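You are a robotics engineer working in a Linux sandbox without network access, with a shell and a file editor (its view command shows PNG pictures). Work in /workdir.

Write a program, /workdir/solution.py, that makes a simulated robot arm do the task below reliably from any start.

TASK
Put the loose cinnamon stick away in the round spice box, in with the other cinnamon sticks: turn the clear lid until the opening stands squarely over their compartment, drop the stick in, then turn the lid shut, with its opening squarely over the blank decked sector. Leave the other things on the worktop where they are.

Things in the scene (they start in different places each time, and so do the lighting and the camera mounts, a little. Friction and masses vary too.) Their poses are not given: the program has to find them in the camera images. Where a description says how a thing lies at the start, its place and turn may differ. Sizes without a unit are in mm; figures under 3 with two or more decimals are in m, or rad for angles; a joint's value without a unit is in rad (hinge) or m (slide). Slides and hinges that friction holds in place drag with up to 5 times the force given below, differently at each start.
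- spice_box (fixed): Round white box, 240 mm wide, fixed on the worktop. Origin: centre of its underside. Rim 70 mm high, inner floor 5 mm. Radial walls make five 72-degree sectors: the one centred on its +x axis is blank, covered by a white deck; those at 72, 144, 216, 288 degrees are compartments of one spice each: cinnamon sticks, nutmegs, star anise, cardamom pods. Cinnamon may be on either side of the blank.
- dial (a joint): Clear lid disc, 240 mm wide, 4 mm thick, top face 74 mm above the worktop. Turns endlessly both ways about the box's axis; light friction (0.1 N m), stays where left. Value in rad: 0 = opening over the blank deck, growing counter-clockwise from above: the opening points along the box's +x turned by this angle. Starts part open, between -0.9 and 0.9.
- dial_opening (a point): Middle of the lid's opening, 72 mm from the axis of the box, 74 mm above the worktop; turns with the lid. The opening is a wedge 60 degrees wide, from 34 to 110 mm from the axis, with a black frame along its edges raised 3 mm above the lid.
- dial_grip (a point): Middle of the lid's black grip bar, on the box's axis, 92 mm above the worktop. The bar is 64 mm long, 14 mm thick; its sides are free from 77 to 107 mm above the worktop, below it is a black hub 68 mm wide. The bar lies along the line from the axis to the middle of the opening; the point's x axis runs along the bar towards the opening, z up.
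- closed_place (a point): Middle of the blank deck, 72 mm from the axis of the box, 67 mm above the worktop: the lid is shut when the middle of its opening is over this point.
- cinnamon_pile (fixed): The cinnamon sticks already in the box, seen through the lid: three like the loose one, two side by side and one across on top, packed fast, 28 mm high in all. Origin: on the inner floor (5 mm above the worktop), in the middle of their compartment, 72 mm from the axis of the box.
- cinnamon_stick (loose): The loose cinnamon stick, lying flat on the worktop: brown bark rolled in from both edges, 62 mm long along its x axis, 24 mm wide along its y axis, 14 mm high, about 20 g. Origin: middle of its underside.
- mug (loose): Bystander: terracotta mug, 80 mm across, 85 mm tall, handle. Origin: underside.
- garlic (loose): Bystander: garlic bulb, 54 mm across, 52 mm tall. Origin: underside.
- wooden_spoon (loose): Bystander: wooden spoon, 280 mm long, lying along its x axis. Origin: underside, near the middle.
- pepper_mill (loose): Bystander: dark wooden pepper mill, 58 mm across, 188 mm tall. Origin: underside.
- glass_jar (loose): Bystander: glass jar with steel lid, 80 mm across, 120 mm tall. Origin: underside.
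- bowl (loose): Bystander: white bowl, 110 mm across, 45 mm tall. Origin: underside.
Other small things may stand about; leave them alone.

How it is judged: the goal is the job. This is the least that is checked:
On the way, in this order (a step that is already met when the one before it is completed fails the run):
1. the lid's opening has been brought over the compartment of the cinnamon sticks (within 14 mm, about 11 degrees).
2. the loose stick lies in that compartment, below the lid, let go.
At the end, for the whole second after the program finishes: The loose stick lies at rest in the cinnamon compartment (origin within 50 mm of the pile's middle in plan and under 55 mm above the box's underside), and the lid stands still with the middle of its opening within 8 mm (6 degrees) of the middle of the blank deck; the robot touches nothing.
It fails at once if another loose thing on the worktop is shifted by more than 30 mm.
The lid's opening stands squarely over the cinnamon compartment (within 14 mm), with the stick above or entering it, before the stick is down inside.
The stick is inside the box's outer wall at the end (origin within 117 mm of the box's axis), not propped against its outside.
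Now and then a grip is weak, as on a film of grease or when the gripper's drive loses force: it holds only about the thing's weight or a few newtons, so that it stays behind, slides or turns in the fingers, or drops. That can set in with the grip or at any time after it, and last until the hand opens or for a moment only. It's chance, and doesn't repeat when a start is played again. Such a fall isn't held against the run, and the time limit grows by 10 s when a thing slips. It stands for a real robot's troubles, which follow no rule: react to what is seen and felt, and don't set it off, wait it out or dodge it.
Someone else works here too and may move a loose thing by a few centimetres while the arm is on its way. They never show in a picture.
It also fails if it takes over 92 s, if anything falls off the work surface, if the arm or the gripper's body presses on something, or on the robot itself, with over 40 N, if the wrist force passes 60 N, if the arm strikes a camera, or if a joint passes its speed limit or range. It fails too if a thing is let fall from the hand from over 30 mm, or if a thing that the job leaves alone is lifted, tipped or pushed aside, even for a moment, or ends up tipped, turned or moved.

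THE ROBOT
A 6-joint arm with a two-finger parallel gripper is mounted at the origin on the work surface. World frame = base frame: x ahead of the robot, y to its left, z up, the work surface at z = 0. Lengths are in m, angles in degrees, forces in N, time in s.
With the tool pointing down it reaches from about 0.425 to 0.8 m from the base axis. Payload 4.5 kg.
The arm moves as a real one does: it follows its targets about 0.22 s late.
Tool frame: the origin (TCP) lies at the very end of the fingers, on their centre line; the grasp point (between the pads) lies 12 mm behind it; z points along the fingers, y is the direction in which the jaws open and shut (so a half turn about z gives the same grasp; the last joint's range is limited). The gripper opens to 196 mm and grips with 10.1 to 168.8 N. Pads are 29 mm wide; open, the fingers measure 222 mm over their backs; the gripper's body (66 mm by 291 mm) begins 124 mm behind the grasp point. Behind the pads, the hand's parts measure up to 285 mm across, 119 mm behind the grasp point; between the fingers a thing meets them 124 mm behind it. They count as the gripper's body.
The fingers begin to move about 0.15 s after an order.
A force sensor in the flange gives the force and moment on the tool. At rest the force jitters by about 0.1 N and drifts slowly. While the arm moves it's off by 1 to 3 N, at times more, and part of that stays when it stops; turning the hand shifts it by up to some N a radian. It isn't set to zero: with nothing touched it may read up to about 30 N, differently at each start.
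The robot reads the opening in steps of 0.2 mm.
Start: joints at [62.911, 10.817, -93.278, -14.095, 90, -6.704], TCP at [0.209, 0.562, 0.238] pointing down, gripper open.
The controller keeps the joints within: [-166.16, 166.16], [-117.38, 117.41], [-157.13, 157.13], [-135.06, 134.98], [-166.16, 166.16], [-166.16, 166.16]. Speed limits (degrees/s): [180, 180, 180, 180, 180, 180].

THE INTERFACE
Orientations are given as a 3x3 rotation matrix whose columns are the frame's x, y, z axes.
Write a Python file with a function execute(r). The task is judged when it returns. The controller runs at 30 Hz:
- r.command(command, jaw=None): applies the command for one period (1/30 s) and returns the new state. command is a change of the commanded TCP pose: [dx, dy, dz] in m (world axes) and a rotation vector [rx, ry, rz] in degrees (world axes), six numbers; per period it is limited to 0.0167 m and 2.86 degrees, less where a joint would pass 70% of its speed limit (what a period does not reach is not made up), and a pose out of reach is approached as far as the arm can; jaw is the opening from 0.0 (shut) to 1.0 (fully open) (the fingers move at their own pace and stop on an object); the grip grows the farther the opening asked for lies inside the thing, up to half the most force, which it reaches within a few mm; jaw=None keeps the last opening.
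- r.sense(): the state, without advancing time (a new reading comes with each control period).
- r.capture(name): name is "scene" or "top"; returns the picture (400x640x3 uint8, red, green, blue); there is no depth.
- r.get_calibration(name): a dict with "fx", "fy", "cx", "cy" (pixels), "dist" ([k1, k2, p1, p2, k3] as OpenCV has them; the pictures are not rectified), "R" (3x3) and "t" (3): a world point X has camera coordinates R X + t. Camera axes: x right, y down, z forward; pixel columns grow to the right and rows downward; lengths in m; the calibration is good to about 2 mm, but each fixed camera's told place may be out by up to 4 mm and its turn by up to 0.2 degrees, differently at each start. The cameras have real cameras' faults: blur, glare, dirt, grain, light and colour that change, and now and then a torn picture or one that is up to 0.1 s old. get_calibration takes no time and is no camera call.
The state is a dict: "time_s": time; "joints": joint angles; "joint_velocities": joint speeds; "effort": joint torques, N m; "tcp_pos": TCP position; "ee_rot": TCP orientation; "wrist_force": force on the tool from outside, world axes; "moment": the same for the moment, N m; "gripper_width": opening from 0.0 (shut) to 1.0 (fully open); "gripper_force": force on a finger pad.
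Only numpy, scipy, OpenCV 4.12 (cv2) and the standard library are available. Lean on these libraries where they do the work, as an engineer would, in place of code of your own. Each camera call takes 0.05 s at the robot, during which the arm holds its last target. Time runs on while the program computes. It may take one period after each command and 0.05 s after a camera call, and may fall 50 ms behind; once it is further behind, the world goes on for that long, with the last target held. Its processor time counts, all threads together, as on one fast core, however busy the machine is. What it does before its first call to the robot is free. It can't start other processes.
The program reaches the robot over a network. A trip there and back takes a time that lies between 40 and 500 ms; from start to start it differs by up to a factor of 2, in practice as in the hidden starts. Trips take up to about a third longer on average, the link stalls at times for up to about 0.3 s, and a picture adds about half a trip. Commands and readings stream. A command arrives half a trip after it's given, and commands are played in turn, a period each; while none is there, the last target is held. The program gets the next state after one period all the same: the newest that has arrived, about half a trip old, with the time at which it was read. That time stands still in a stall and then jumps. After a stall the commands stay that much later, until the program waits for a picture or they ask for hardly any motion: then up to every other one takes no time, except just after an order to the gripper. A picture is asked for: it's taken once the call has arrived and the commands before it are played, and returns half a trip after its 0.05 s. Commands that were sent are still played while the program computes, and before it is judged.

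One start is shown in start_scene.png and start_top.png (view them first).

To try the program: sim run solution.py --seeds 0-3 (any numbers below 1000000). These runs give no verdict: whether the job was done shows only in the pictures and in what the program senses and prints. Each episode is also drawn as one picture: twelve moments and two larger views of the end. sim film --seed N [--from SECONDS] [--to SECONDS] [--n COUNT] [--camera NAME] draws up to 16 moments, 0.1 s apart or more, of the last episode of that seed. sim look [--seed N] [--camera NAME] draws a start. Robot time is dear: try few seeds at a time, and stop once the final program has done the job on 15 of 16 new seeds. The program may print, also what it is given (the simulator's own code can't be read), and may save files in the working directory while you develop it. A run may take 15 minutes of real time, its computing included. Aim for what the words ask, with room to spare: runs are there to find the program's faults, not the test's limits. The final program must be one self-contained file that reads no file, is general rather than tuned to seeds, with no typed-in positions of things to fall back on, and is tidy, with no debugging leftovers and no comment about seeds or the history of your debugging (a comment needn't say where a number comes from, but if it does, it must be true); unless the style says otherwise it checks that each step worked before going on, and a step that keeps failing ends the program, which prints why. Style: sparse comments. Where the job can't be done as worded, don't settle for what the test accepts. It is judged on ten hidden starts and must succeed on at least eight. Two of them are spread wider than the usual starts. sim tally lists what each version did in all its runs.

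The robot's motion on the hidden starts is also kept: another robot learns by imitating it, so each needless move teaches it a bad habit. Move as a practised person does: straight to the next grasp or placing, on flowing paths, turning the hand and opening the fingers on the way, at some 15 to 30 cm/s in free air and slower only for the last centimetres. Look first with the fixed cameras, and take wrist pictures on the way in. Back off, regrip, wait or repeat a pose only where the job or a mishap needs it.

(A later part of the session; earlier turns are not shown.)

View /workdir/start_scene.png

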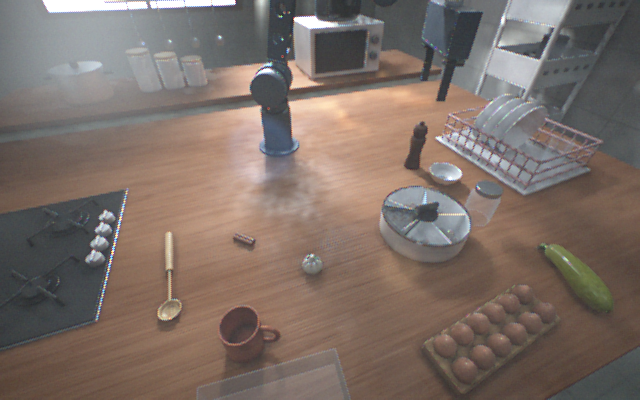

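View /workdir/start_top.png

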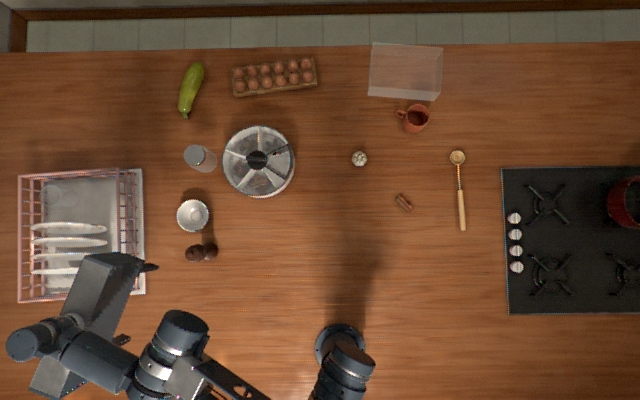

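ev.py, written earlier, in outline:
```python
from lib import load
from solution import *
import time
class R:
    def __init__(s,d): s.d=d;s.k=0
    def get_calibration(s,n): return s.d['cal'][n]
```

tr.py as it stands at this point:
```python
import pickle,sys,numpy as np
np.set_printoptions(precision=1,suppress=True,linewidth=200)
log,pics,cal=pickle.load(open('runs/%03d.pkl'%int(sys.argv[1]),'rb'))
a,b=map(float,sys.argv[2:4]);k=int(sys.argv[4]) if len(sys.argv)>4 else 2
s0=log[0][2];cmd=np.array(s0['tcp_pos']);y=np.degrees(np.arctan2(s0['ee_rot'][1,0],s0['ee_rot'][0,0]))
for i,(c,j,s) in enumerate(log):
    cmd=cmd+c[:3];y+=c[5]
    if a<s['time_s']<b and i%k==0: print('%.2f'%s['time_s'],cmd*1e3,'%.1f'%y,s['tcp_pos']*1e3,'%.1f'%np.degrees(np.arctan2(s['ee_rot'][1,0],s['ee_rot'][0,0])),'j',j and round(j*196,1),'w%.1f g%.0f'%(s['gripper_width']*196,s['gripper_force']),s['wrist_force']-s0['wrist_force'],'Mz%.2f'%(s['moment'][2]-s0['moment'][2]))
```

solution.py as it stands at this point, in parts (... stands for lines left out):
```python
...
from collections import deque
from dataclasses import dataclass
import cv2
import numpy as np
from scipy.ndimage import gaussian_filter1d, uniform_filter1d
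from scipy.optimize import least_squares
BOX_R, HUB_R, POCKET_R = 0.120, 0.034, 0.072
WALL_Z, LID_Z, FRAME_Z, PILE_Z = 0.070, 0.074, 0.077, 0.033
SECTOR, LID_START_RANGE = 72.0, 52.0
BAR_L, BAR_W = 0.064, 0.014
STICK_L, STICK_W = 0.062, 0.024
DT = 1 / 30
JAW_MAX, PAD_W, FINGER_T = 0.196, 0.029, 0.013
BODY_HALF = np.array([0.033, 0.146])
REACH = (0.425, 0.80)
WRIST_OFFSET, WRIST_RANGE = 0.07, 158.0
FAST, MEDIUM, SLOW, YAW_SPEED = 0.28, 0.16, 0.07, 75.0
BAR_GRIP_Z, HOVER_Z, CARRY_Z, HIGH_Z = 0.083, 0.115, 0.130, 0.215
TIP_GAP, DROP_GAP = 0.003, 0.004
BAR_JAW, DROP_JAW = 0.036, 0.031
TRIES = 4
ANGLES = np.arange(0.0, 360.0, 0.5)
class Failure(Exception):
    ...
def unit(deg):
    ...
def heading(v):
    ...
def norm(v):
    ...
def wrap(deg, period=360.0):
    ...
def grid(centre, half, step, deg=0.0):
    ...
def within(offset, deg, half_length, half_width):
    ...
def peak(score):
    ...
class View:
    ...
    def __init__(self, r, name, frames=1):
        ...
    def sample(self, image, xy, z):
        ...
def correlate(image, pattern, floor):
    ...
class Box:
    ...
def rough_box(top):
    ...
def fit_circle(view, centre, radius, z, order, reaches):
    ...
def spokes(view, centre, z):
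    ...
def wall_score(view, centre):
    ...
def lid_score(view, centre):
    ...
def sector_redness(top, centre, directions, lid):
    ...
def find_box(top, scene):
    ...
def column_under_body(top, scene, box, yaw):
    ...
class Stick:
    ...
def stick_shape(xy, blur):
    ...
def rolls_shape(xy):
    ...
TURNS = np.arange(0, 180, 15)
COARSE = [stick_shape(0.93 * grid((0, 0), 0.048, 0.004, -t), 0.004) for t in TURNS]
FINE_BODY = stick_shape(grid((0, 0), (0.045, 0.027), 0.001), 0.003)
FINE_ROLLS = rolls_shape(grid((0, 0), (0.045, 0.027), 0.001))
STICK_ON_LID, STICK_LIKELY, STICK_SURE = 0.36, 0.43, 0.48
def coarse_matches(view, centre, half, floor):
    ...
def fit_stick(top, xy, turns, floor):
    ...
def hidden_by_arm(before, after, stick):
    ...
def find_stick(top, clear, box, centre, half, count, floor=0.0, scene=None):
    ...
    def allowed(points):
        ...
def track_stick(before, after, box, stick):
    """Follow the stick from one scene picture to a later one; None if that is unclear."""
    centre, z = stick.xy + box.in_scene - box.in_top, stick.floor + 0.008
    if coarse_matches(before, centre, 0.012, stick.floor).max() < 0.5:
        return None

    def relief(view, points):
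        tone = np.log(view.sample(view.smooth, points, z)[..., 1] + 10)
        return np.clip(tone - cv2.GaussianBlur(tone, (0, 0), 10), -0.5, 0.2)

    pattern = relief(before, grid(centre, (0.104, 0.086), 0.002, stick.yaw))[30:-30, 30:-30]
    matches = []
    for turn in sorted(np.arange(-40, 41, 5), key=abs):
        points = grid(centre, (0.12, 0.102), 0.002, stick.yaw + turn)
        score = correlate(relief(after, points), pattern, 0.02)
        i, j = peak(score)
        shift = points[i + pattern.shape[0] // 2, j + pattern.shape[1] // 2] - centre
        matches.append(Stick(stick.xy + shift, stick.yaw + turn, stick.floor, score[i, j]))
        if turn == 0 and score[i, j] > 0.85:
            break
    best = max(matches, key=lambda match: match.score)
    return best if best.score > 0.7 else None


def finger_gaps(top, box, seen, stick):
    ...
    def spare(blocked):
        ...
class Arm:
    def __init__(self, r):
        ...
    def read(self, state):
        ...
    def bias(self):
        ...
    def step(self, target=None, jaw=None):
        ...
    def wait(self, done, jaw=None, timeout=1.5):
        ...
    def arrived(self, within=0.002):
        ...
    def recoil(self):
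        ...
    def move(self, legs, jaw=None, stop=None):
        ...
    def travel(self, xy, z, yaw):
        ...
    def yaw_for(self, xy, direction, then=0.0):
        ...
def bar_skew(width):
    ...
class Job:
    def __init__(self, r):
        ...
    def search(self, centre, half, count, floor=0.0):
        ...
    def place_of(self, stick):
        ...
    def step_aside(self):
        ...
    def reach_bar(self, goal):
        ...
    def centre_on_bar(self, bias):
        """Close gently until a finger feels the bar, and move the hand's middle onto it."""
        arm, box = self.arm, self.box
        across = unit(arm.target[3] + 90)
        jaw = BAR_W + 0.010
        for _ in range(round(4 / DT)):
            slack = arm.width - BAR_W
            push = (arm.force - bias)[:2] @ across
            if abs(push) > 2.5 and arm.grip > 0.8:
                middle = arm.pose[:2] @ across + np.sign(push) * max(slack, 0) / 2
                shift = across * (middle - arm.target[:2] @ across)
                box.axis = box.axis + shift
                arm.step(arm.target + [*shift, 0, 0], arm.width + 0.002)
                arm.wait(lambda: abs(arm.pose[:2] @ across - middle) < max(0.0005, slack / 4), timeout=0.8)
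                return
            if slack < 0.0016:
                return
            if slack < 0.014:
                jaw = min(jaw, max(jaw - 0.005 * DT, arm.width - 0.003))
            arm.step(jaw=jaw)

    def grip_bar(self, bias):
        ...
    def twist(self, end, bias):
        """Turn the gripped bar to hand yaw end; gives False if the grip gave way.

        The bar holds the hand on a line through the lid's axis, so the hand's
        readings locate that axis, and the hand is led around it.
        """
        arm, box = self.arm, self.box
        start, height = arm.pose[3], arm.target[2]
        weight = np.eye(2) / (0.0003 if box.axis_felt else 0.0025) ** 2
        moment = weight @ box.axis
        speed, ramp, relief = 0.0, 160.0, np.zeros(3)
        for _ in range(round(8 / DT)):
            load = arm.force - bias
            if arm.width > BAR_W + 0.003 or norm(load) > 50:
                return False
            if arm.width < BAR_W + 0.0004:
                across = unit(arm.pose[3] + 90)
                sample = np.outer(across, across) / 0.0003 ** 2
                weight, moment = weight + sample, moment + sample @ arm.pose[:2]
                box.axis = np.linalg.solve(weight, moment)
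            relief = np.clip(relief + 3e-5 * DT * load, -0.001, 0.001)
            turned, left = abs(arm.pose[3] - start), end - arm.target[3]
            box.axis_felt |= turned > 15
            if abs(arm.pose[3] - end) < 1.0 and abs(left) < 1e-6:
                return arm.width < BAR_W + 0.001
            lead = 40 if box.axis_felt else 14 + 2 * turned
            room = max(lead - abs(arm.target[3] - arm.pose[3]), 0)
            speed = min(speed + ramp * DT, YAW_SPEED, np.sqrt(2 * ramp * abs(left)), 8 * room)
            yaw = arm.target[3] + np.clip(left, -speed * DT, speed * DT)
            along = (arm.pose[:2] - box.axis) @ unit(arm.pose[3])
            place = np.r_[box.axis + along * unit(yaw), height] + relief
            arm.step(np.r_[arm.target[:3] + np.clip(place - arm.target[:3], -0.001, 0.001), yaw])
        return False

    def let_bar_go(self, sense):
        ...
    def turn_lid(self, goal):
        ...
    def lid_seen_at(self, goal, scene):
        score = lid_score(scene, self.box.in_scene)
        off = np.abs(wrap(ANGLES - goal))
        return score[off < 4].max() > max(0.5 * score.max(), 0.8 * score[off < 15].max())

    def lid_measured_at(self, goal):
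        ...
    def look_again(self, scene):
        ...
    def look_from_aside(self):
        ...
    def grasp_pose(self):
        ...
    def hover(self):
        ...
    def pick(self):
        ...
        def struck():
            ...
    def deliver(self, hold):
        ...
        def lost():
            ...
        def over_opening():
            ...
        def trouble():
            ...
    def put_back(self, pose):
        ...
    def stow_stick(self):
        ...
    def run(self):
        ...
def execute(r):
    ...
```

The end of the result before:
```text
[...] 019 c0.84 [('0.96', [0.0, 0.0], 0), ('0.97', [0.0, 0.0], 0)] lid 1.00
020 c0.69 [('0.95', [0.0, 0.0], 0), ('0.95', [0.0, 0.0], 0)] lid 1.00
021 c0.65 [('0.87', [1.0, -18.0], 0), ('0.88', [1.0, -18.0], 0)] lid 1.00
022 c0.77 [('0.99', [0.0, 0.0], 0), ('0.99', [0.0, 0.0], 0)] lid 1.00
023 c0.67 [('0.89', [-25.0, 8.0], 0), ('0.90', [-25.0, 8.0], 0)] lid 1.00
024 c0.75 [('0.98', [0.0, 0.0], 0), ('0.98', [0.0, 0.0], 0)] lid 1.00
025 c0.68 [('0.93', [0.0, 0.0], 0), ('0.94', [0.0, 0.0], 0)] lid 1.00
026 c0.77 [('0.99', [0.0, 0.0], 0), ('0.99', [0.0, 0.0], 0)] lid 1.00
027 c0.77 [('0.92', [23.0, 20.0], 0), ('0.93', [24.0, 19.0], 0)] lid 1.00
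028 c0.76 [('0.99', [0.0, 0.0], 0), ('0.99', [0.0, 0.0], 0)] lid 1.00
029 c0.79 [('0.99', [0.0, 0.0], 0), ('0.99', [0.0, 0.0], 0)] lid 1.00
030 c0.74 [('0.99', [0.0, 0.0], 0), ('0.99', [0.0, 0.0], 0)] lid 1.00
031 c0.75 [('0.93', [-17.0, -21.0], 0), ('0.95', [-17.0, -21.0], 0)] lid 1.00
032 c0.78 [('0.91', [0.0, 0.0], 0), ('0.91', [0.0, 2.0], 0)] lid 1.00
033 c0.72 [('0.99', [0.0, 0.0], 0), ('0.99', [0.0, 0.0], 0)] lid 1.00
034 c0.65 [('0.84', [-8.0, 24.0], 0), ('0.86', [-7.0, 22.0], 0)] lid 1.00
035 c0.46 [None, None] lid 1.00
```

```bash
cd /workdir; python3 - <<'E'
s=open('solution.py').read()
def rep(a,b):
    global s
    assert s.count(a)==1,a
    s=s.replace(a,b)
rep("[*shift, 0, 0], arm.width + 0.002)","[*shift, 0, 0])")
rep("0.8 * score[off < 15].max()","0.75 * score[off < 30].max()")
open('solution.py','w').write(s)
from ev import *
A=[]
for d in load():
    r=R(d);T,S=View(r,'top',3),View(r,'scene',2);b=find_box(T,S);st=find_stick(T,T,b,np.array([.52,0]),(.32,.64),30,scene=S)
    c=st.xy+b.in_scene-b.in_top
    tone=np.log(S.sample(S.smooth,grid(c,(.104,.086),.002,st.yaw),.008)[...,1]+10)
    rel=np.clip(tone-cv2.GaussianBlur(tone,(0,0),10),-.5,.2)
    A.append([coarse_matches(S,c,.012,0).max(),correlate(-rel[24:-24,24:-24],stick_shape(grid((0,0),(.044,.026),.002),.004),.02).max()])
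A=np.array(A);k=np.argsort(A.min(1))[:10];print(k,A[k].T,sep='\n')
E
```

```text
[14 28 21 40 25 24 38 30 34 22]
[[0.36 0.16 0.27 0.42 0.64 0.61 0.62 0.67 0.65 0.66]
 [0.13 0.15 0.69 0.37 0.41 0.48 0.49 0.52 0.55 0.57]]
```

```bash
cd /workdir; python3 - <<'E'
s=open('solution.py').read()
def rep(a,b):
    global s
    assert s.count(a)==1,a
    s=s.replace(a,b)
rep('''    if coarse_matches(before, centre, 0.012, stick.floor).max() < 0.5:
        return None
''','')
rep('''    pattern = relief(before, grid(centre, (0.104, 0.086), 0.002, stick.yaw))[30:-30, 30:-30]
''','''    patch = relief(before, grid(centre, (0.104, 0.086), 0.002, stick.yaw))
    dark_bar = -stick_shape(grid((0, 0), (0.044, 0.026), 0.002), 0.004)
    if correlate(patch[24:-24, 24:-24], dark_bar, 0.02).max() < 0.3:
        return None
    pattern = patch[30:-30, 30:-30]
''')
open('solution.py','w').write(s)
E
cat solution.py tail.py > dev.py; sim run dev.py --seeds 202-203 | grep -v drawn
(cat solution.py tail.py; echo "_t=Job.turn_lid
def _q(self,goal):
    self.n=getattr(self,'n',0)+1
    _t(self,goal+(18 if self.n in(1,3) else 0)); self.box.lid=goal
Job.turn_lid=_q") > devA.py; sim run devA.py --seeds 201 | grep -v drawn
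```

```text
seed 202: ran (24.59 s, 0.89 s of it while the program computed)
  peaks (forces smoothed over 0.04 s; joint_speed as a share of its limit): {'wrist_N': 16.5, 'joint_speed': 0.42}
  printed:
      7.4 grip_bar -> True F19 w13.7
      9.5 twist -> True F10 w13.7 axis-top [-1.7 -0.8] scene-top [ 1.8 -4.9]
     11.8 look_again -> stick d=[0. 0.] dyaw=0 sc=0.44 F0 w54.0
     14.0 pick -> 0.02187636641221374 F4 w23.4
     18.1 deliver -> in F5 w29.3
     20.0 grip_bar -> True F4 w13.7
     21.7 twist -> True F6 w13.7 axis-top [-1.7 -0.8] scene-top [ 1.8 -4.9]
    the stick is put away and the lid is shut
    log 36
seed 203: ran (27.22 s, 0.11 s of it while the program computed)
  peaks (forces smoothed over 0.04 s; joint_speed as a share of its limit): {'wrist_N': 42.7, 'joint_speed': 0.43}; upsets: ['cinnamon_stick was moved 23 mm at 12.6 s']
  printed:
      7.3 grip_bar -> True F15 w14.1
     10.0 twist -> True F44 w13.7 axis-top [ 1.5 -5.3] scene-top [ 8.5 -8.4]
     12.8 look_again -> stick d=[-8.3 23.6] dyaw=0 sc=0.81 F0 w54.0
     16.0 pick -> 0.02187636641221374 F3 w23.4
     20.4 deliver -> in F6 w28.6
     22.3 grip_bar -> True F5 w13.7
     24.3 twist -> True F6 w13.7 axis-top [ 1.3 -5.3] scene-top [ 8.5 -8.4]
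    the stick is put away and the lid is shut
    log 37
2 run
seed 201: ran (42.93 s, 0.11 s of it while the program computed)
  peaks (forces smoothed over 0.04 s; joint_speed as a share of its limit): {'wrist_N': 31.84, 'joint_speed': 0.41}
  printed:
      6.4 grip_bar -> True F8 w13.7
      9.2 twist -> True F7 w13.7 axis-top [-1.  -2.6] scene-top [ 1.5 -0.6]
    the lid stands 17 degrees off
     17.9 grip_bar -> True F26 w13.7
     18.9 twist -> True F32 w13.7 axis-top [-1.  -2.6] scene-top [ 1.5 -0.6]
     21.6 look_again -> stick d=[0. 0.] dyaw=0 sc=0.68 F0 w54.0
     23.7 pick -> 0.02206189312977099 F4 w23.6
     28.3 deliver -> in F5 w28.9
     30.1 grip_bar -> True F12 w13.7
     31.6 twist -> True F12 w13.7 axis-top [-1.  -2.5] scene-top [ 1.5 -0.6]
    the lid stands 17 degrees off
     39.2 grip_bar -> True F11 w13.7
     40.2 twist -> True F19 w13.7 axis-top [-1.  -2.6] scene-top [ 1.5 -0.6]
    the stick is put away and the lid is shut
    log 38
1 run
```

```bash
cd /workdir; python3 tr.py 37 7.2 9.2 2 | cut -c1-130
```

```text
7.25 [476.2 111.3  83. ] 52.5 [476.  111.4  83.6] 52.5 j 11.0 w14.1 g8 [12.1 -0.7 -8.3] Mz-0.09
7.32 [476.2 111.3  83. ] 52.5 [476.1 111.4  83.5] 52.5 j 11.0 w14.1 g20 [ 8.9  1.5 -4.4] Mz-0.25
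7.36 [476.1 111.4  83. ] 53.0 [476.1 111.4  83.5] 52.4 j None w13.9 g26 [ 4.4  1.3 -0.3] Mz-0.27
7.42 [476.1 111.4  83. ] 54.3 [476.1 111.4  83.5] 52.4 j None w13.9 g27 [-0.1  1.2  3.4] Mz-0.26
7.52 [476.1 111.4  83. ] 56.2 [476.1 111.4  83.5] 52.5 j None w13.9 g27 [-3.2  0.7  6.2] Mz-0.27
7.58 [476.1 111.4  83. ] 58.9 [476.2 111.4  83.5] 52.5 j None w13.7 g84 [-3.5  0.2  6.4] Mz-0.04
7.63 [476.1 111.4  83. ] 62.1 [476.2 111.4  83.5] 52.5 j None w13.7 g84 [-4.2  0.4  6.9] Mz-0.12
7.71 [476.1 111.4  83. ] 64.2 [476.2 111.4  83.5] 52.5 j None w13.7 g84 [-4.4  0.6  7.3] Mz-0.14
7.76 [476.1 111.4  83. ] 65.3 [476.2 111.4  83.5] 52.6 j None w13.7 g84 [-4.2  0.3  7.5] Mz-0.28
7.85 [476.1 111.4  83.1] 66.3 [476.2 111.4  83.5] 53.3 j None w13.7 g84 [-5.9  0.3  8.6] Mz-0.28
7.91 [476.1 111.4  83.1] 67.8 [476.1 111.4  83.5] 54.2 j None w13.7 g84 [-6.7  0.5 10. ] Mz-0.30
7.95 [476.1 111.4  83.1] 69.7 [476.1 111.4  83.4] 55.2 j None w13.7 g84 [-7.8  0.5 11.2] Mz-0.30
8.04 [476.  111.5  83.1] 72.1 [476.  111.5  83.4] 58.0 j None w13.7 g84 [-12.3   0.3  16.7] Mz-0.32
8.12 [475.7 111.6  83.2] 75.2 [476.  111.6  83.4] 60.6 j None w13.7 g84 [-16.5   0.   22.8] Mz-0.31
8.17 [475.5 111.7  83.2] 79.0 [476.  111.6  83.4] 62.0 j None w13.7 g84 [-19.2  -1.1  25.2] Mz-0.32
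8.24 [475.3 111.7  83.2] 83.5 [475.9 111.6  83.4] 63.8 j None w13.7 g84 [-22.1  -0.7  28.7] Mz-0.34
8.31 [475.1 111.8  83.3] 88.5 [475.9 111.7  83.3] 65.3 j None w13.7 g84 [-25.2  -0.5  32.7] Mz-0.35
8.33 [474.9 111.8  83.4] 93.5 [475.9 111.7  83.3] 65.9 j None w13.7 g84 [-25.9  -0.1  34. ] Mz-0.35
8.45 [474.7 111.8  83.4] 98.5 [475.8 111.7  83.3] 69.1 j None w13.7 g84 [-26.8  -0.   33.9] Mz-0.37
8.52 [474.4 111.8  83.5] 103.5 [475.7 111.8  83.3] 71.4 j None w13.7 g84 [-27.    0.1  32. ] Mz-0.39
8.58 [474.2 111.7  83.6] 107.4 [475.6 111.8  83.4] 74.3 j None w13.7 g84 [-25.7   0.3  30.5] Mz-0.40
8.64 [474.  111.7  83.6] 111.1 [475.4 111.8  83.4] 77.4 j None w13.7 g84 [-24.3  -0.   29.3] Mz-0.40
8.72 [473.8 111.7  83.7] 114.6 [475.2 111.9  83.4] 81.9 j None w13.7 g84 [-22.1  -0.3  26.3] Mz-0.42
8.76 [473.6 111.6  83.7] 118.6 [475.1 111.9  83.4] 84.7 j None w13.7 g84 [-20.8   0.5  24.5] Mz-0.42
8.82 [473.4 111.6  83.8] 122.0 [474.9 111.9  83.4] 89.4 j None w13.7 g84 [-20.3   0.7  23.2] Mz-0.41
8.89 [473.1 111.5  83.8] 126.1 [474.7 111.9  83.4] 94.1 j None w13.7 g84 [-18.9   0.7  20.4] Mz-0.42
8.97 [472.9 111.4  83.9] 130.3 [474.5 111.9  83.4] 99.9 j None w13.7 g84 [-14.4   1.1  17.2] Mz-0.41
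9.04 [472.7 111.3  83.9] 134.9 [474.3 111.8  83.4] 104.1 j None w13.7 g84 [-12.    1.2  14.7] Mz-0.40
9.11 [472.5 111.2  83.9] 139.7 [474.2 111.8  83.5] 108.1 j None w13.7 g84 [-9.3 -0.2 11.7] Mz-0.40
9.18 [472.4 111.   83.9] 144.1 [474.  111.8  83.5] 112.0 j None w13.7 g84 [-6.8 -1.   7.4] Mz-0.41
```

```bash
cd /workdir; for a in 0 -90; do (cat solution.py tail.py; echo "_r=Job.run
def _q(self):
    self.box.axis=self.box.axis+.003*unit(52.5+($a)+(180 if $a else 0));self.turn_lid(self.box.cinnamon)
Job.run=_q") > devA.py; sim run devA.py --seeds 203 | grep -v drawn; done
```

```text
seed 203: stopped at 8.40 s: the force at the wrist passed 60 N (8.4 s, 0.1 s of it while the program computed)
  peaks (forces smoothed over 0.04 s; joint_speed as a share of its limit): {'wrist_N': 60.05, 'joint_speed': 0.19}
  printed:
      7.3 grip_bar -> True F15 w14.1
      8.1 twist -> False F52 w13.7 axis-top [ 2.9 -3.4] scene-top [ 8.5 -8.4]
    the grip on the lid's bar gave way
    log 39
1 run
seed 203: ran (11.12 s, 0.12 s of it while the program computed)
  peaks (forces smoothed over 0.04 s; joint_speed as a share of its limit): {'wrist_N': 41.43, 'joint_speed': 0.4}
  printed:
      6.7 grip_bar -> True F16 w13.9
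      9.4 twist -> True F42 w13.7 axis-top [ 1.5 -5.3] scene-top [ 8.5 -8.4]
    the stick is put away and the lid is shut
    log 39
1 run
```

```bash
cd /workdir; python3 - <<'E'
s=open('solution.py').read()
a=s.index("            lead = 40 if");b=s.index("            yaw = arm.target[3] + np.clip(left")
s=s[:a]+'''            top_speed = YAW_SPEED if box.axis_felt else 13 + 4 * turned
            if norm(load) > 30:
                top_speed /= 2
            room = max(0.6 * top_speed + 2 - abs(arm.target[3] - arm.pose[3]), 0)
            speed = min(speed + ramp * DT, top_speed, np.sqrt(2 * ramp * abs(left)), 8 * room)
'''+s[b:]
s=s.replace("3e-5 * DT * load","4e-5 * DT * load")
open('solution.py','w').write(s)
E
(cat solution.py tail.py; echo "_r=Job.run
def _q(self):
    self.box.axis=self.box.axis+.003*unit(52.5);self.turn_lid(self.box.cinnamon)
Job.run=_q") > devA.py; sim run devA.py --seeds 203 | grep -v drawn; python3 tr.py $(( $(ls runs | wc -l) - 1 )) 7.2 10.5 3 | cut -c1-130
```

```text
seed 203: ran (12.23 s, 0.12 s of it while the program computed)
  peaks (forces smoothed over 0.04 s; joint_speed as a share of its limit): {'wrist_N': 42.47, 'joint_speed': 0.42}
  printed:
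      7.3 grip_bar -> True F13 w14.1
     10.5 twist -> True F43 w13.7 axis-top [ 1.5 -5.3] scene-top [ 8.5 -8.4]
    the stick is put away and the lid is shut
    log 40
1 run
7.21 [478.  113.7  83. ] 52.5 [477.9 113.7  83.6] 52.5 j 11.0 w14.1 g15 [ 9.5  0.2 -5.6] Mz-0.22
7.33 [478.  113.7  83. ] 53.0 [478.  113.7  83.5] 52.4 j None w13.9 g22 [-1.   0.6  3.4] Mz-0.26
7.40 [478.  113.7  83. ] 54.3 [478.  113.7  83.5] 52.5 j None w14.1 g22 [-3.3  0.4  5.8] Mz-0.30
7.53 [478.  113.7  83. ] 55.6 [478.  113.7  83.5] 52.5 j None w13.7 g84 [-4.8  0.1  6.9] Mz-0.11
7.62 [478.  113.7  83.1] 57.0 [478.  113.7  83.5] 52.5 j None w13.7 g84 [-4.5 -0.2  7. ] Mz-0.10
7.72 [478.  113.7  83.1] 58.3 [478.  113.7  83.5] 52.7 j None w13.7 g84 [-5.4  0.3  7.4] Mz-0.30
7.83 [477.9 113.7  83.1] 59.7 [478.  113.8  83.5] 53.5 j None w13.7 g84 [-8.1 -0.2 10.7] Mz-0.30
7.91 [477.9 113.8  83.2] 61.6 [477.9 113.8  83.5] 54.4 j None w13.7 g84 [-10.9   0.1  14.3] Mz-0.33
8.02 [477.7 113.9  83.2] 63.7 [477.8 113.9  83.4] 55.7 j None w13.7 g84 [-15.1  -0.3  19.9] Mz-0.36
8.12 [477.4 114.   83.3] 66.5 [477.8 114.   83.4] 57.0 j None w13.7 g84 [-20.1  -0.5  26.3] Mz-0.37
8.22 [477.1 114.2  83.4] 68.1 [477.7 114.   83.4] 58.4 j None w13.7 g84 [-25.3  -0.6  31.8] Mz-0.40
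8.32 [476.8 114.3  83.5] 70.1 [477.6 114.1  83.4] 59.9 j None w13.7 g84 [-27.2   0.3  33.2] Mz-0.42
8.43 [476.5 114.4  83.7] 72.2 [477.4 114.2  83.4] 61.9 j None w13.7 g84 [-28.    0.1  32.5] Mz-0.43
8.53 [476.1 114.5  83.8] 74.9 [477.3 114.3  83.4] 64.1 j None w13.7 g84 [-27.6   0.9  30.1] Mz-0.44
8.62 [475.6 114.6  83.9] 78.0 [477.1 114.4  83.4] 66.0 j None w13.7 g84 [-23.4   1.2  26.2] Mz-0.42
8.72 [475.2 114.7  84. ] 81.7 [476.9 114.5  83.4] 68.2 j None w13.7 g84 [-17.8   0.7  19.4] Mz-0.40
8.80 [474.6 114.7  84. ] 86.8 [476.7 114.5  83.5] 69.7 j None w13.7 g84 [-14.7   1.4  15. ] Mz-0.40
8.89 [473.9 114.7  84. ] 93.5 [476.5 114.6  83.5] 71.8 j None w13.7 g84 [-9.9  2.2  9.2] Mz-0.38
9.03 [473.2 114.7  84. ] 101.0 [476.1 114.7  83.5] 75.3 j None w13.7 g84 [-1.6  3.2  1.2] Mz-0.36
9.12 [472.4 114.5  84. ] 108.5 [475.9 114.7  83.6] 78.2 j None w13.7 g84 [ 2.3  3.5 -3.7] Mz-0.37
9.22 [471.7 114.3  84. ] 116.0 [475.5 114.8  83.6] 82.3 j None w13.7 g84 [ 7.5  3.5 -7.6] Mz-0.35
9.32 [471.1 114.   83.9] 123.5 [474.9 114.8  83.6] 88.1 j None w13.7 g84 [ 12.    4.5 -11.6] Mz-0.34
9.42 [470.5 113.6  83.9] 131.0 [474.4 114.8  83.6] 94.0 j None w13.7 g84 [ 12.5   5.1 -12.3] Mz-0.35
9.53 [470.  113.1  83.8] 138.5 [473.7 114.8  83.6] 101.6 j None w13.7 g84 [ 15.4   4.6 -13.7] Mz-0.33
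9.62 [469.6 112.6  83.8] 145.3 [473.  114.6  83.6] 109.0 j None w13.7 g84 [ 17.4   2.  -15.9] Mz-0.33
9.72 [469.4 112.2  83.7] 150.5 [472.4 114.4  83.6] 115.8 j None w13.7 g84 [ 19.2   2.  -16.5] Mz-0.33
9.82 [469.3 112.   83.6] 153.9 [471.8 114.   83.6] 123.9 j None w13.7 g84 [ 20.3   0.9 -17. ] Mz-0.32
9.93 [469.3 111.8  83.6] 155.5 [471.2 113.6  83.6] 131.4 j None w13.7 g84 [ 19.5   1.  -15.5] Mz-0.34
10.02 [469.4 111.9  83.5] 155.5 [470.8 113.2  83.6] 138.0 j None w13.7 g84 [ 18.4   0.2 -14. ] Mz-0.33
10.12 [469.5 111.9  83.5] 155.5 [470.4 112.8  83.6] 144.7 j None w13.7 g84 [ 16.4   0.1 -12.1] Mz-0.31
10.21 [469.6 111.9  83.4] 155.5 [470.2 112.5  83.6] 148.9 j None w13.7 g84 [ 14.7  -0.4 -10.4] Mz-0.32
10.28 [469.7 111.9  83.4] 155.5 [470.1 112.3  83.6] 151.4 j None w13.7 g84 [12.4 -1.  -6.7] Mz-0.30
10.43 [469.7 111.9  83.3] 155.5 [470.  112.   83.5] 154.3 j None w13.7 g84 [ 6.  -1.4  0.3] Mz-0.31
```

```bash
cd /workdir; python3 - <<'E'
s=open('solution.py').read()
a='''            if norm(load) > 30:
                top_speed /= 2
'''
b="            room = max(0.6 * top_speed + 2 - abs(arm.target[3] - arm.pose[3]), 0)\n"
assert a+b in s
s=s.replace(a+b,b+"            if norm(load) > 30 and not box.axis_felt:\n                top_speed /= 2\n")
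open('solution.py','w').write(s)
E
sim run solution.py --seeds 300-307 | grep -v -e printed -e drawn; sim run solution.py --seeds 308-315 | grep -v -e printed -e drawn
```

```text
seed 300: ran (25.35 s, 0.11 s of it while the program computed)
  peaks (forces smoothed over 0.04 s; joint_speed as a share of its limit): {'wrist_N': 21.93, 'joint_speed': 0.48}; upsets: ['cinnamon_stick was moved 15 mm at 10.6 s']
    the stick is put away and the lid is shut
seed 301: ran (28.21 s, 0.12 s of it while the program computed)
  peaks (forces smoothed over 0.04 s; joint_speed as a share of its limit): {'wrist_N': 30.86, 'joint_speed': 0.41}; upsets: ['cinnamon_stick was moved 23 mm at 4.2 s']
    the stick is put away and the lid is shut
seed 302: ran (24.63 s, 0.12 s of it while the program computed)
  peaks (forces smoothed over 0.04 s; joint_speed as a share of its limit): {'wrist_N': 20.9, 'joint_speed': 0.41}; upsets: ['cinnamon_stick was moved 35 mm at 10.5 s']
    the stick is put away and the lid is shut
seed 303: ran (24.46 s, 0.09 s of it while the program computed)
  peaks (forces smoothed over 0.04 s; joint_speed as a share of its limit): {'wrist_N': 19.64, 'joint_speed': 0.41}
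    the stick is put away and the lid is shut
seed 304: ran (25.84 s, 0.12 s of it while the program computed)
  peaks (forces smoothed over 0.04 s; joint_speed as a share of its limit): {'wrist_N': 17.88, 'joint_speed': 0.42}
    the stick is put away and the lid is shut
seed 305: ran (24.97 s, 0.1 s of it while the program computed)
  peaks (forces smoothed over 0.04 s; joint_speed as a share of its limit): {'wrist_N': 25.3, 'joint_speed': 0.41}; upsets: ['cinnamon_stick was moved 32 mm at 3.9 s']
    the stick is put away and the lid is shut
seed 306: ran (29.88 s, 0.23 s of it while the program computed)
  peaks (forces smoothed over 0.04 s; joint_speed as a share of its limit): {'wrist_N': 27.34, 'joint_speed': 0.41}; upsets: ['cinnamon_stick was moved 31 mm at 11.1 s']
    the stick is put away and the lid is shut
seed 307: ran (24.83 s, 0.1 s of it while the program computed)
  peaks (forces smoothed over 0.04 s; joint_speed as a share of its limit): {'wrist_N': 21.9, 'joint_speed': 0.41}
    the stick is put away and the lid is shut
8 run
seed 308: ran (24.43 s, 0.17 s of it while the program computed)
  peaks (forces smoothed over 0.04 s; joint_speed as a share of its limit): {'wrist_N': 20.23, 'joint_speed': 0.52}; upsets: ['cinnamon_stick was moved 21 mm at 10.2 s']
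    the stick is put away and the lid is shut
seed 309: ran (21.88 s, 0.15 s of it while the program computed)
  peaks (forces smoothed over 0.04 s; joint_speed as a share of its limit): {'wrist_N': 36.95, 'joint_speed': 0.41}
    the stick is put away and the lid is shut
seed 310: ran (24.52 s, 0.12 s of it while the program computed)
  peaks (forces smoothed over 0.04 s; joint_speed as a share of its limit): {'wrist_N': 22.64, 'joint_speed': 0.45}
    the stick is put away and the lid is shut
seed 311: ran (26.49 s, 0.21 s of it while the program computed)
  peaks (forces smoothed over 0.04 s; joint_speed as a share of its limit): {'wrist_N': 8.98, 'joint_speed': 0.41}
    the stick is put away and the lid is shut
seed 312: ran (24.89 s, 0.1 s of it while the program computed)
  peaks (forces smoothed over 0.04 s; joint_speed as a share of its limit): {'wrist_N': 8.47, 'joint_speed': 0.41}; upsets: ['cinnamon_stick was moved 31 mm at 11.3 s']
    the stick is put away and the lid is shut
seed 313: ran (25.5 s, 0.09 s of it while the program computed)
  peaks (forces smoothed over 0.04 s; joint_speed as a share of its limit): {'wrist_N': 31.23, 'joint_speed': 0.48}; upsets: ['cinnamon_stick was moved 16 mm at 11.8 s']
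    the stick is put away and the lid is shut
seed 314: ran (23.64 s, 0.11 s of it while the program computed)
  peaks (forces smoothed over 0.04 s; joint_speed as a share of its limit): {'wrist_N': 19.09, 'joint_speed': 0.44}; upsets: ['cinnamon_stick was moved 18 mm at 10.0 s']
    the stick is put away and the lid is shut
seed 315: ran (24.22 s, 0.12 s of it while the program computed)
  peaks (forces smoothed over 0.04 s; joint_speed as a share of its limit): {'wrist_N': 18.71, 'joint_speed': 0.42}
    the stick is put away and the lid is shut
8 run
```

```bash
cd /workdir; python3 - <<'E'
import cv2,glob,numpy as np,os
o=[]
for s in range(300,316):
    a=cv2.imread(max(glob.glob('pics/film_*_%d.png'%s),key=os.path.getmtime))
    e=cv2.resize(a[675:,600:][130:400,100:540],None,fx=1.2,fy=1.2,interpolation=cv2.INTER_CUBIC);cv2.putText(e,str(s),(4,22),0,.7,(0,255,0),2);o.append(e)
cv2.imwrite('z.png',np.vstack([np.hstack(o[i:i+4]) for i in range(0,16,4)]))
E
sim tally | tail -8; grep -n -i -e seed -e pickle -e 'open(' -e workdir solution.py; awk 'length>112' solution.py; wc -l solution.py; sed -n 1,32p solution.py; ls pics/film_*_306.png
```

View /workdir/z.png

```text
version 17, dev.py: 2 runs, on seeds 202-203; peak wrist force 20 N, highest fall 1 mm, largest shift of a thing to be left alone 0 mm
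version 18, devA.py: 1 runs, on seeds 201; peak wrist force 63 N, highest fall 0 mm, largest shift of a thing to be left alone 0 mm
version 19, dev.py: 2 runs, on seeds 202-203; peak wrist force 43 N, highest fall 1 mm, largest shift of a thing to be left alone 0 mm
version 20, devA.py: 1 runs, on seeds 201; peak wrist force 32 N, highest fall 1 mm, largest shift of a thing to be left alone 0 mm
version 21, devA.py: 1 runs, on seeds 203; peak wrist force 60 N, highest fall 0 mm, largest shift of a thing to be left alone 0 mm
version 22, devA.py: 1 runs, on seeds 203; peak wrist force 41 N, highest fall 0 mm, largest shift of a thing to be left alone 0 mm
version 23, devA.py: 1 runs, on seeds 203; peak wrist force 42 N, highest fall 0 mm, largest shift of a thing to be left alone 0 mm
version 24, solution.py as it stands: 16 runs, on seeds 300-315; peak wrist force 37 N, highest fall 8 mm, largest shift of a thing to be left alone 0 mm
798 solution.py
"""Put the loose cinnamon stick into the spice box and turn the lid shut.

Lengths are in m and angles in degrees. A hand pose is [x, y, z, yaw], tool pointing down.
"""
from collections import deque
from dataclasses import dataclass

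import cv2
import numpy as np
from scipy.ndimage import gaussian_filter1d, uniform_filter1d
from scipy.optimize import least_squares

BOX_R, HUB_R, POCKET_R = 0.120, 0.034, 0.072
WALL_Z, LID_Z, FRAME_Z, PILE_Z = 0.070, 0.074, 0.077, 0.033
SECTOR, LID_START_RANGE = 72.0, 52.0
BAR_L, BAR_W = 0.064, 0.014
STICK_L, STICK_W = 0.062, 0.024

DT = 1 / 30
JAW_MAX, PAD_W, FINGER_T = 0.196, 0.029, 0.013
BODY_HALF = np.array([0.033, 0.146])
REACH = (0.425, 0.80)
WRIST_OFFSET, WRIST_RANGE = 0.07, 158.0
FAST, MEDIUM, SLOW, YAW_SPEED = 0.28, 0.16, 0.07, 75.0
BAR_GRIP_Z, HOVER_Z, CARRY_Z, HIGH_Z = 0.083, 0.115, 0.130, 0.215
TIP_GAP, DROP_GAP = 0.003, 0.004
BAR_JAW, DROP_JAW = 0.036, 0.031
TRIES = 4

ANGLES = np.arange(0.0, 360.0, 0.5)


pics/film_102_306.png
```

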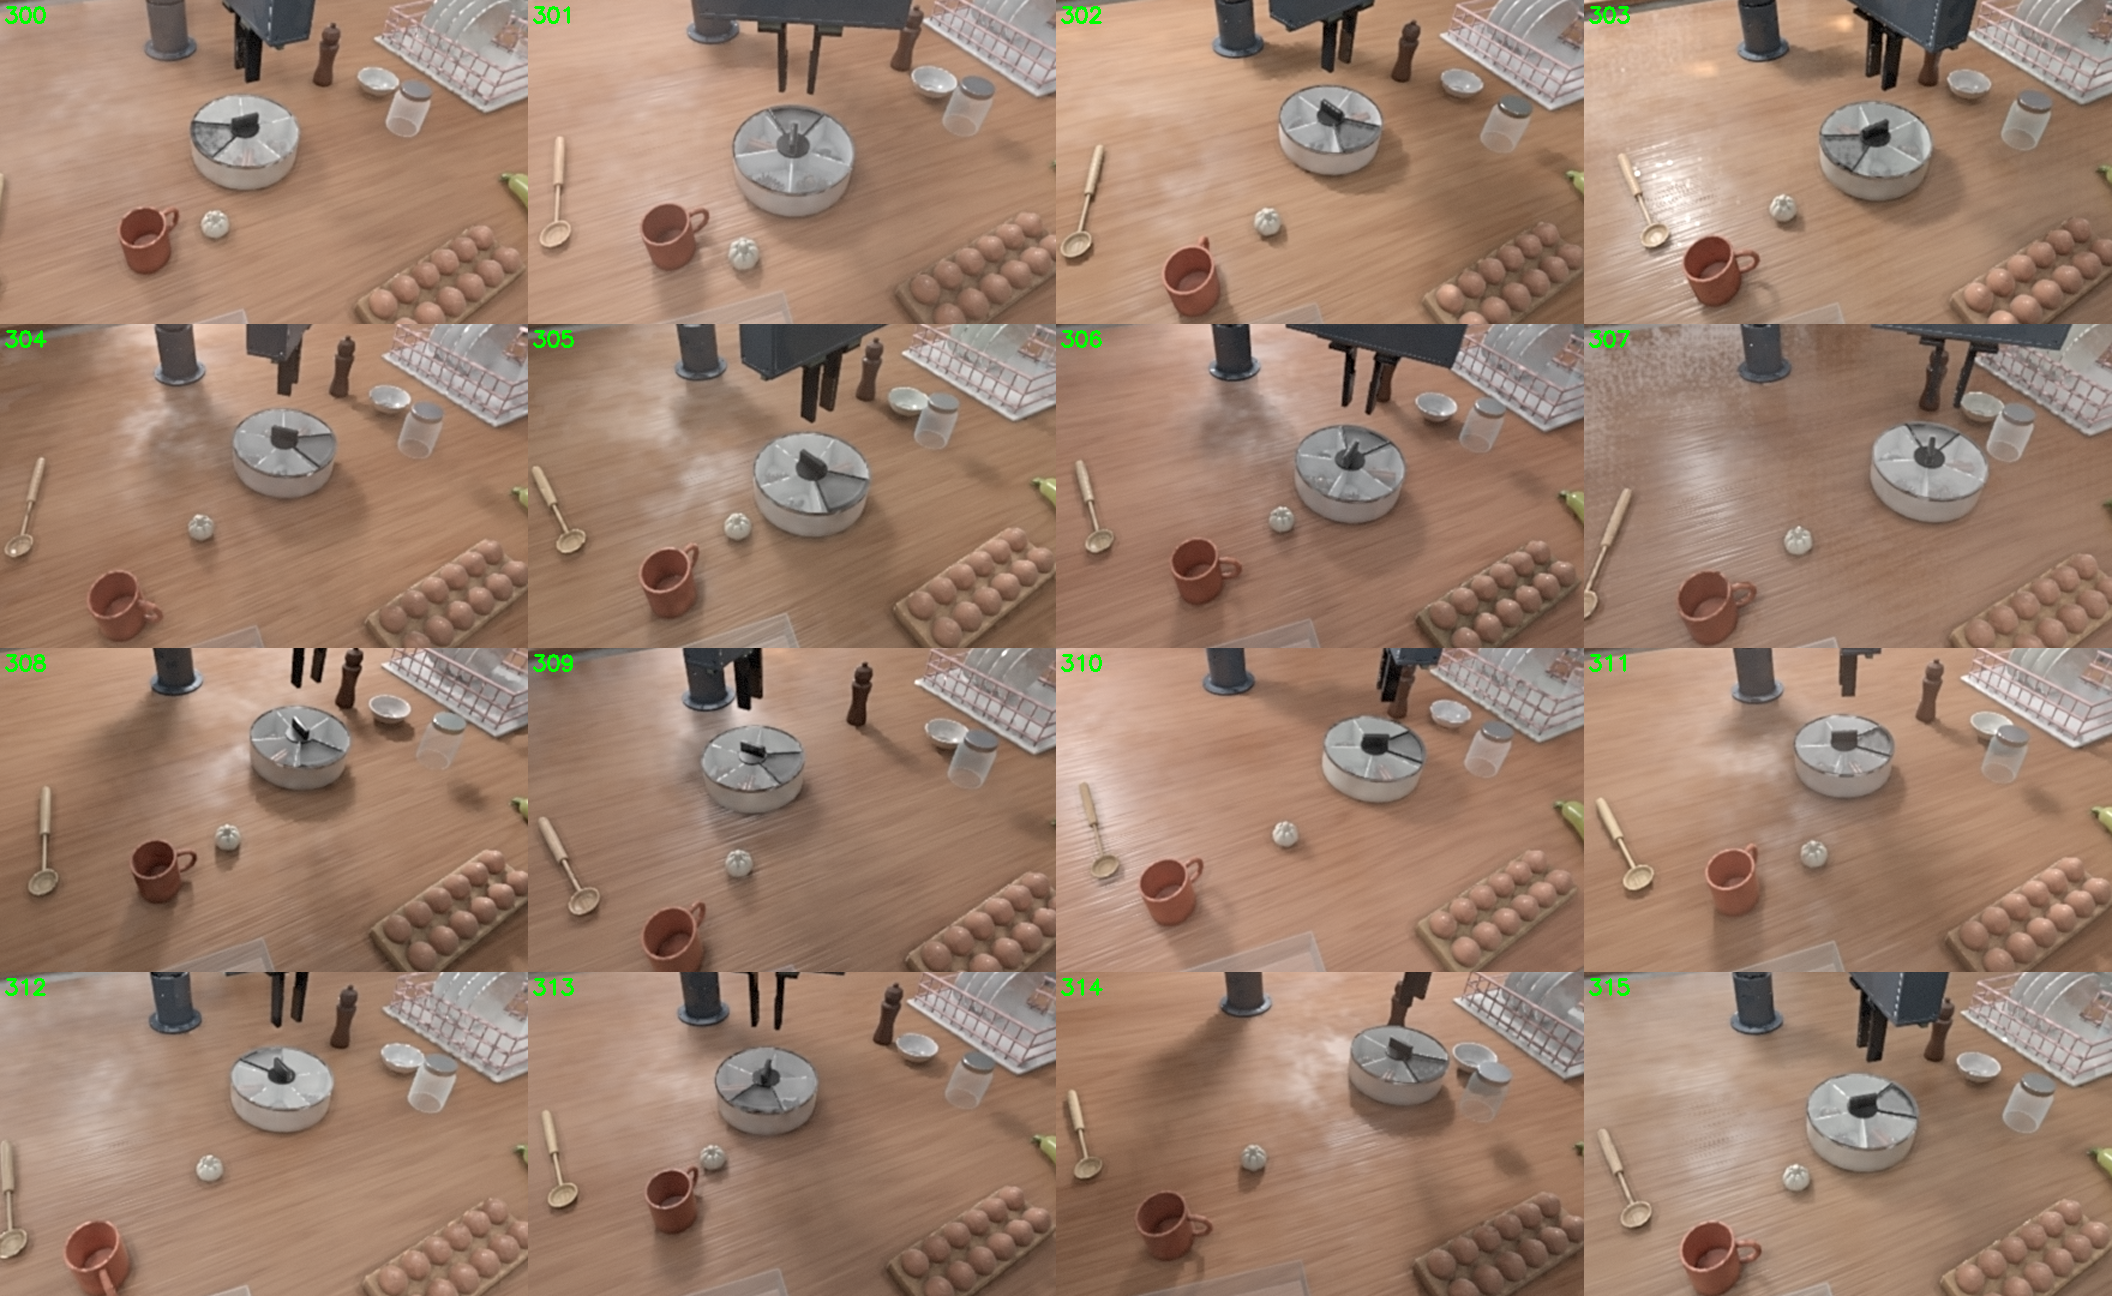

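```bash
cd /workdir; python3 - <<'E'
import cv2,subprocess,numpy as np
T=[25.35,28.21,24.63,24.46,25.84,24.97,29.88,24.83,24.43,21.88,24.52,26.49,24.89,25.5,23.64,24.22];o=[]
for s,t in zip(range(300,316),T):
    f=subprocess.run(f'sim film --seed {s} --from {t-10.8:.1f} --to {t-10.5:.1f} --n 1 --camera top',shell=True,capture_output=True,text=True).stdout.split()[-1]
    e=cv2.resize(cv2.imread(f)[120:290,160:400],None,fx=2,fy=2,interpolation=cv2.INTER_CUBIC);cv2.putText(e,str(s),(4,22),0,.7,(0,255,0),2);o.append(e)
cv2.imwrite('z.png',np.vstack([np.hstack(o[i:i+4]) for i in range(0,16,4)]))
E
mkdir -p scratch; mv v*.py dev*.py exp1.* ev.py tr.py tail.py inj.py lib.py mont.py grab.py chk_*.png *_m.png z2.png data runs scratch/; ls
```

View /workdir/z.png

```text
pics
scratch
solution.py
start_scene.png
start_top.png
z.png
```

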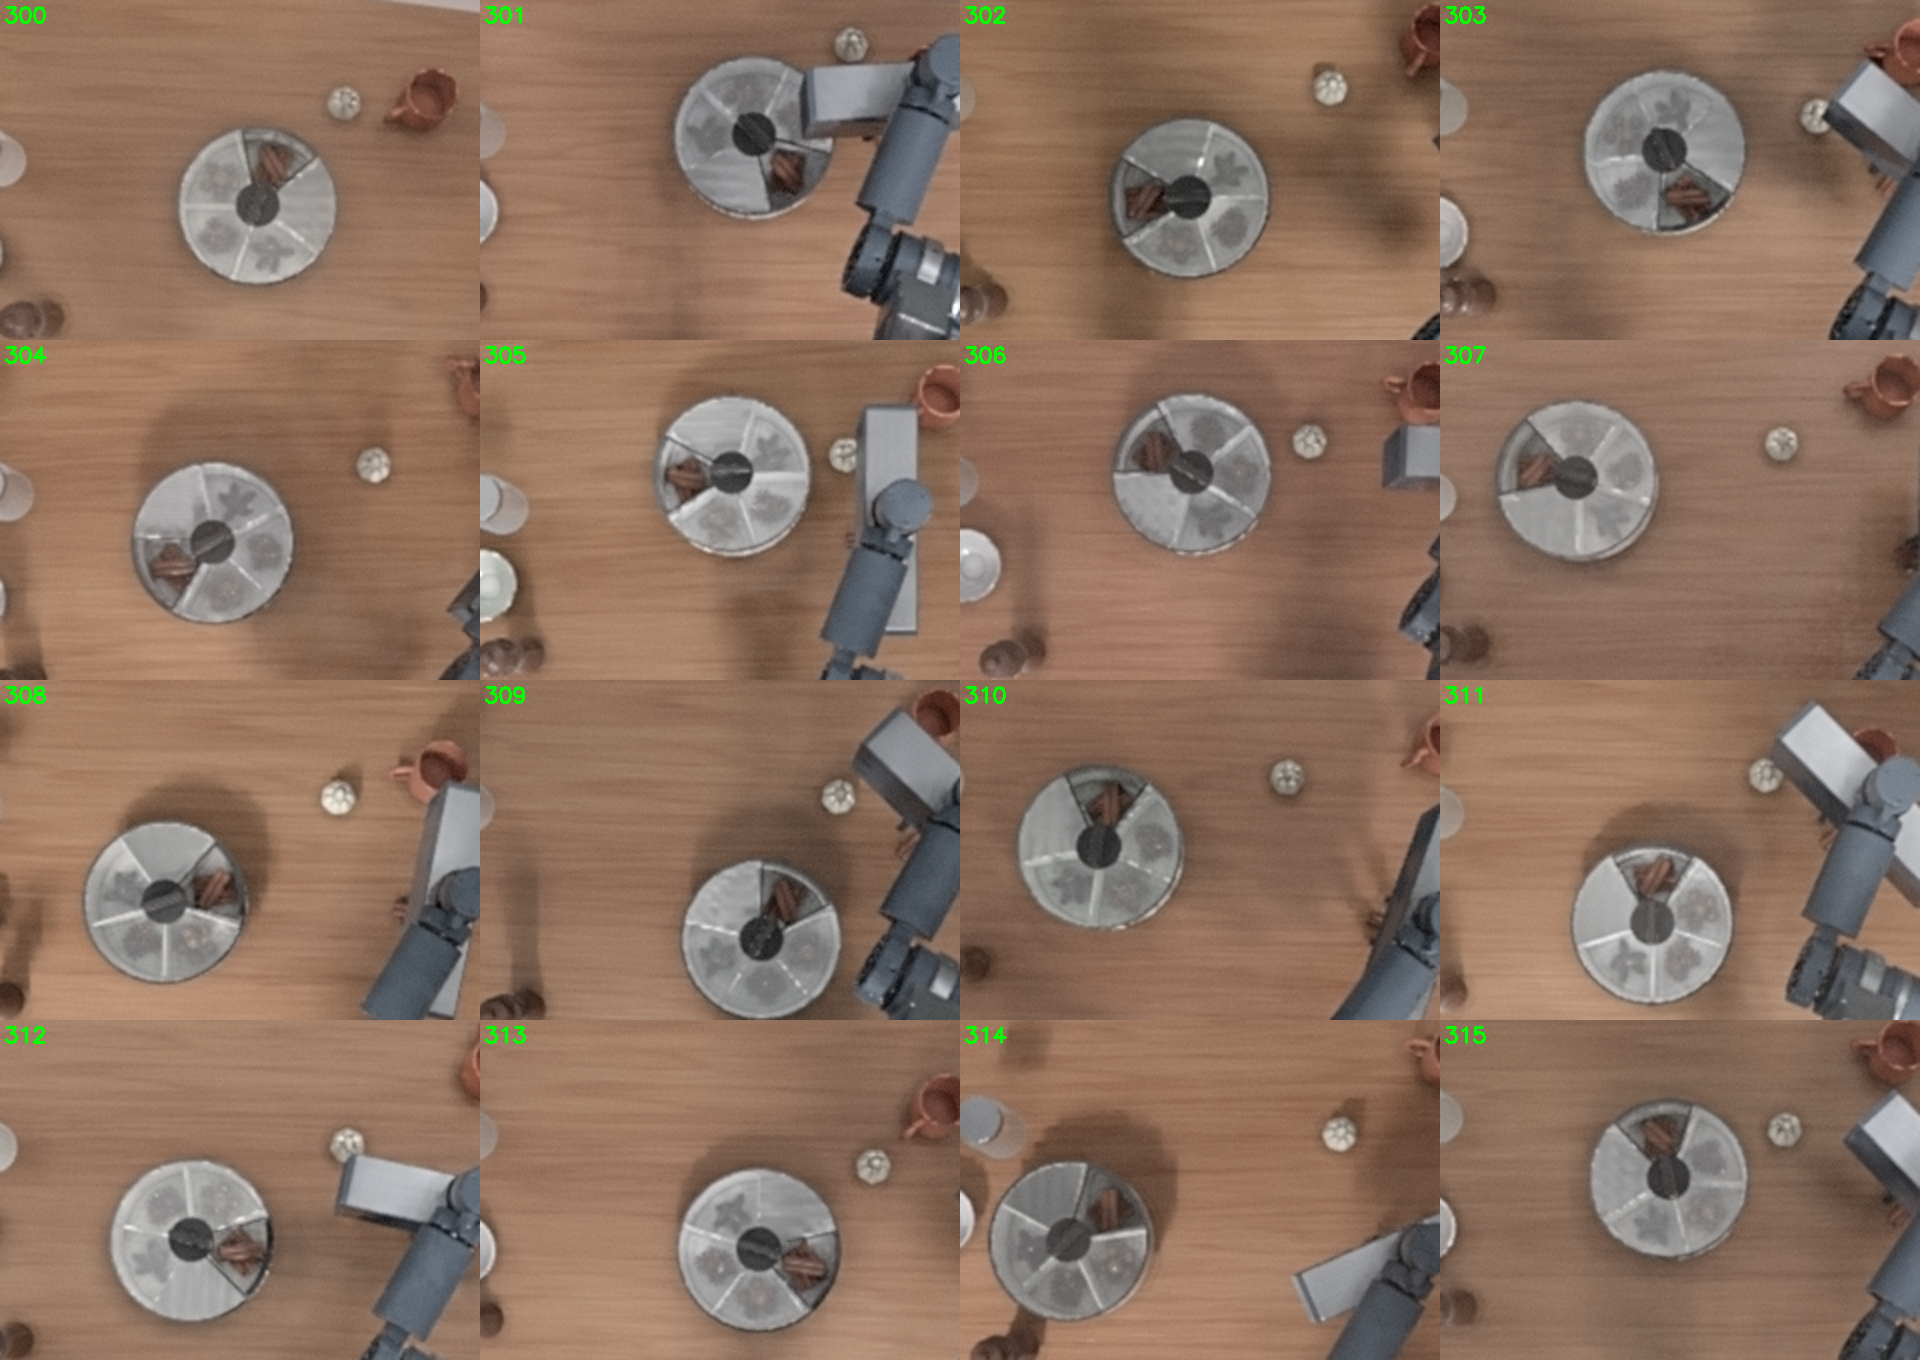

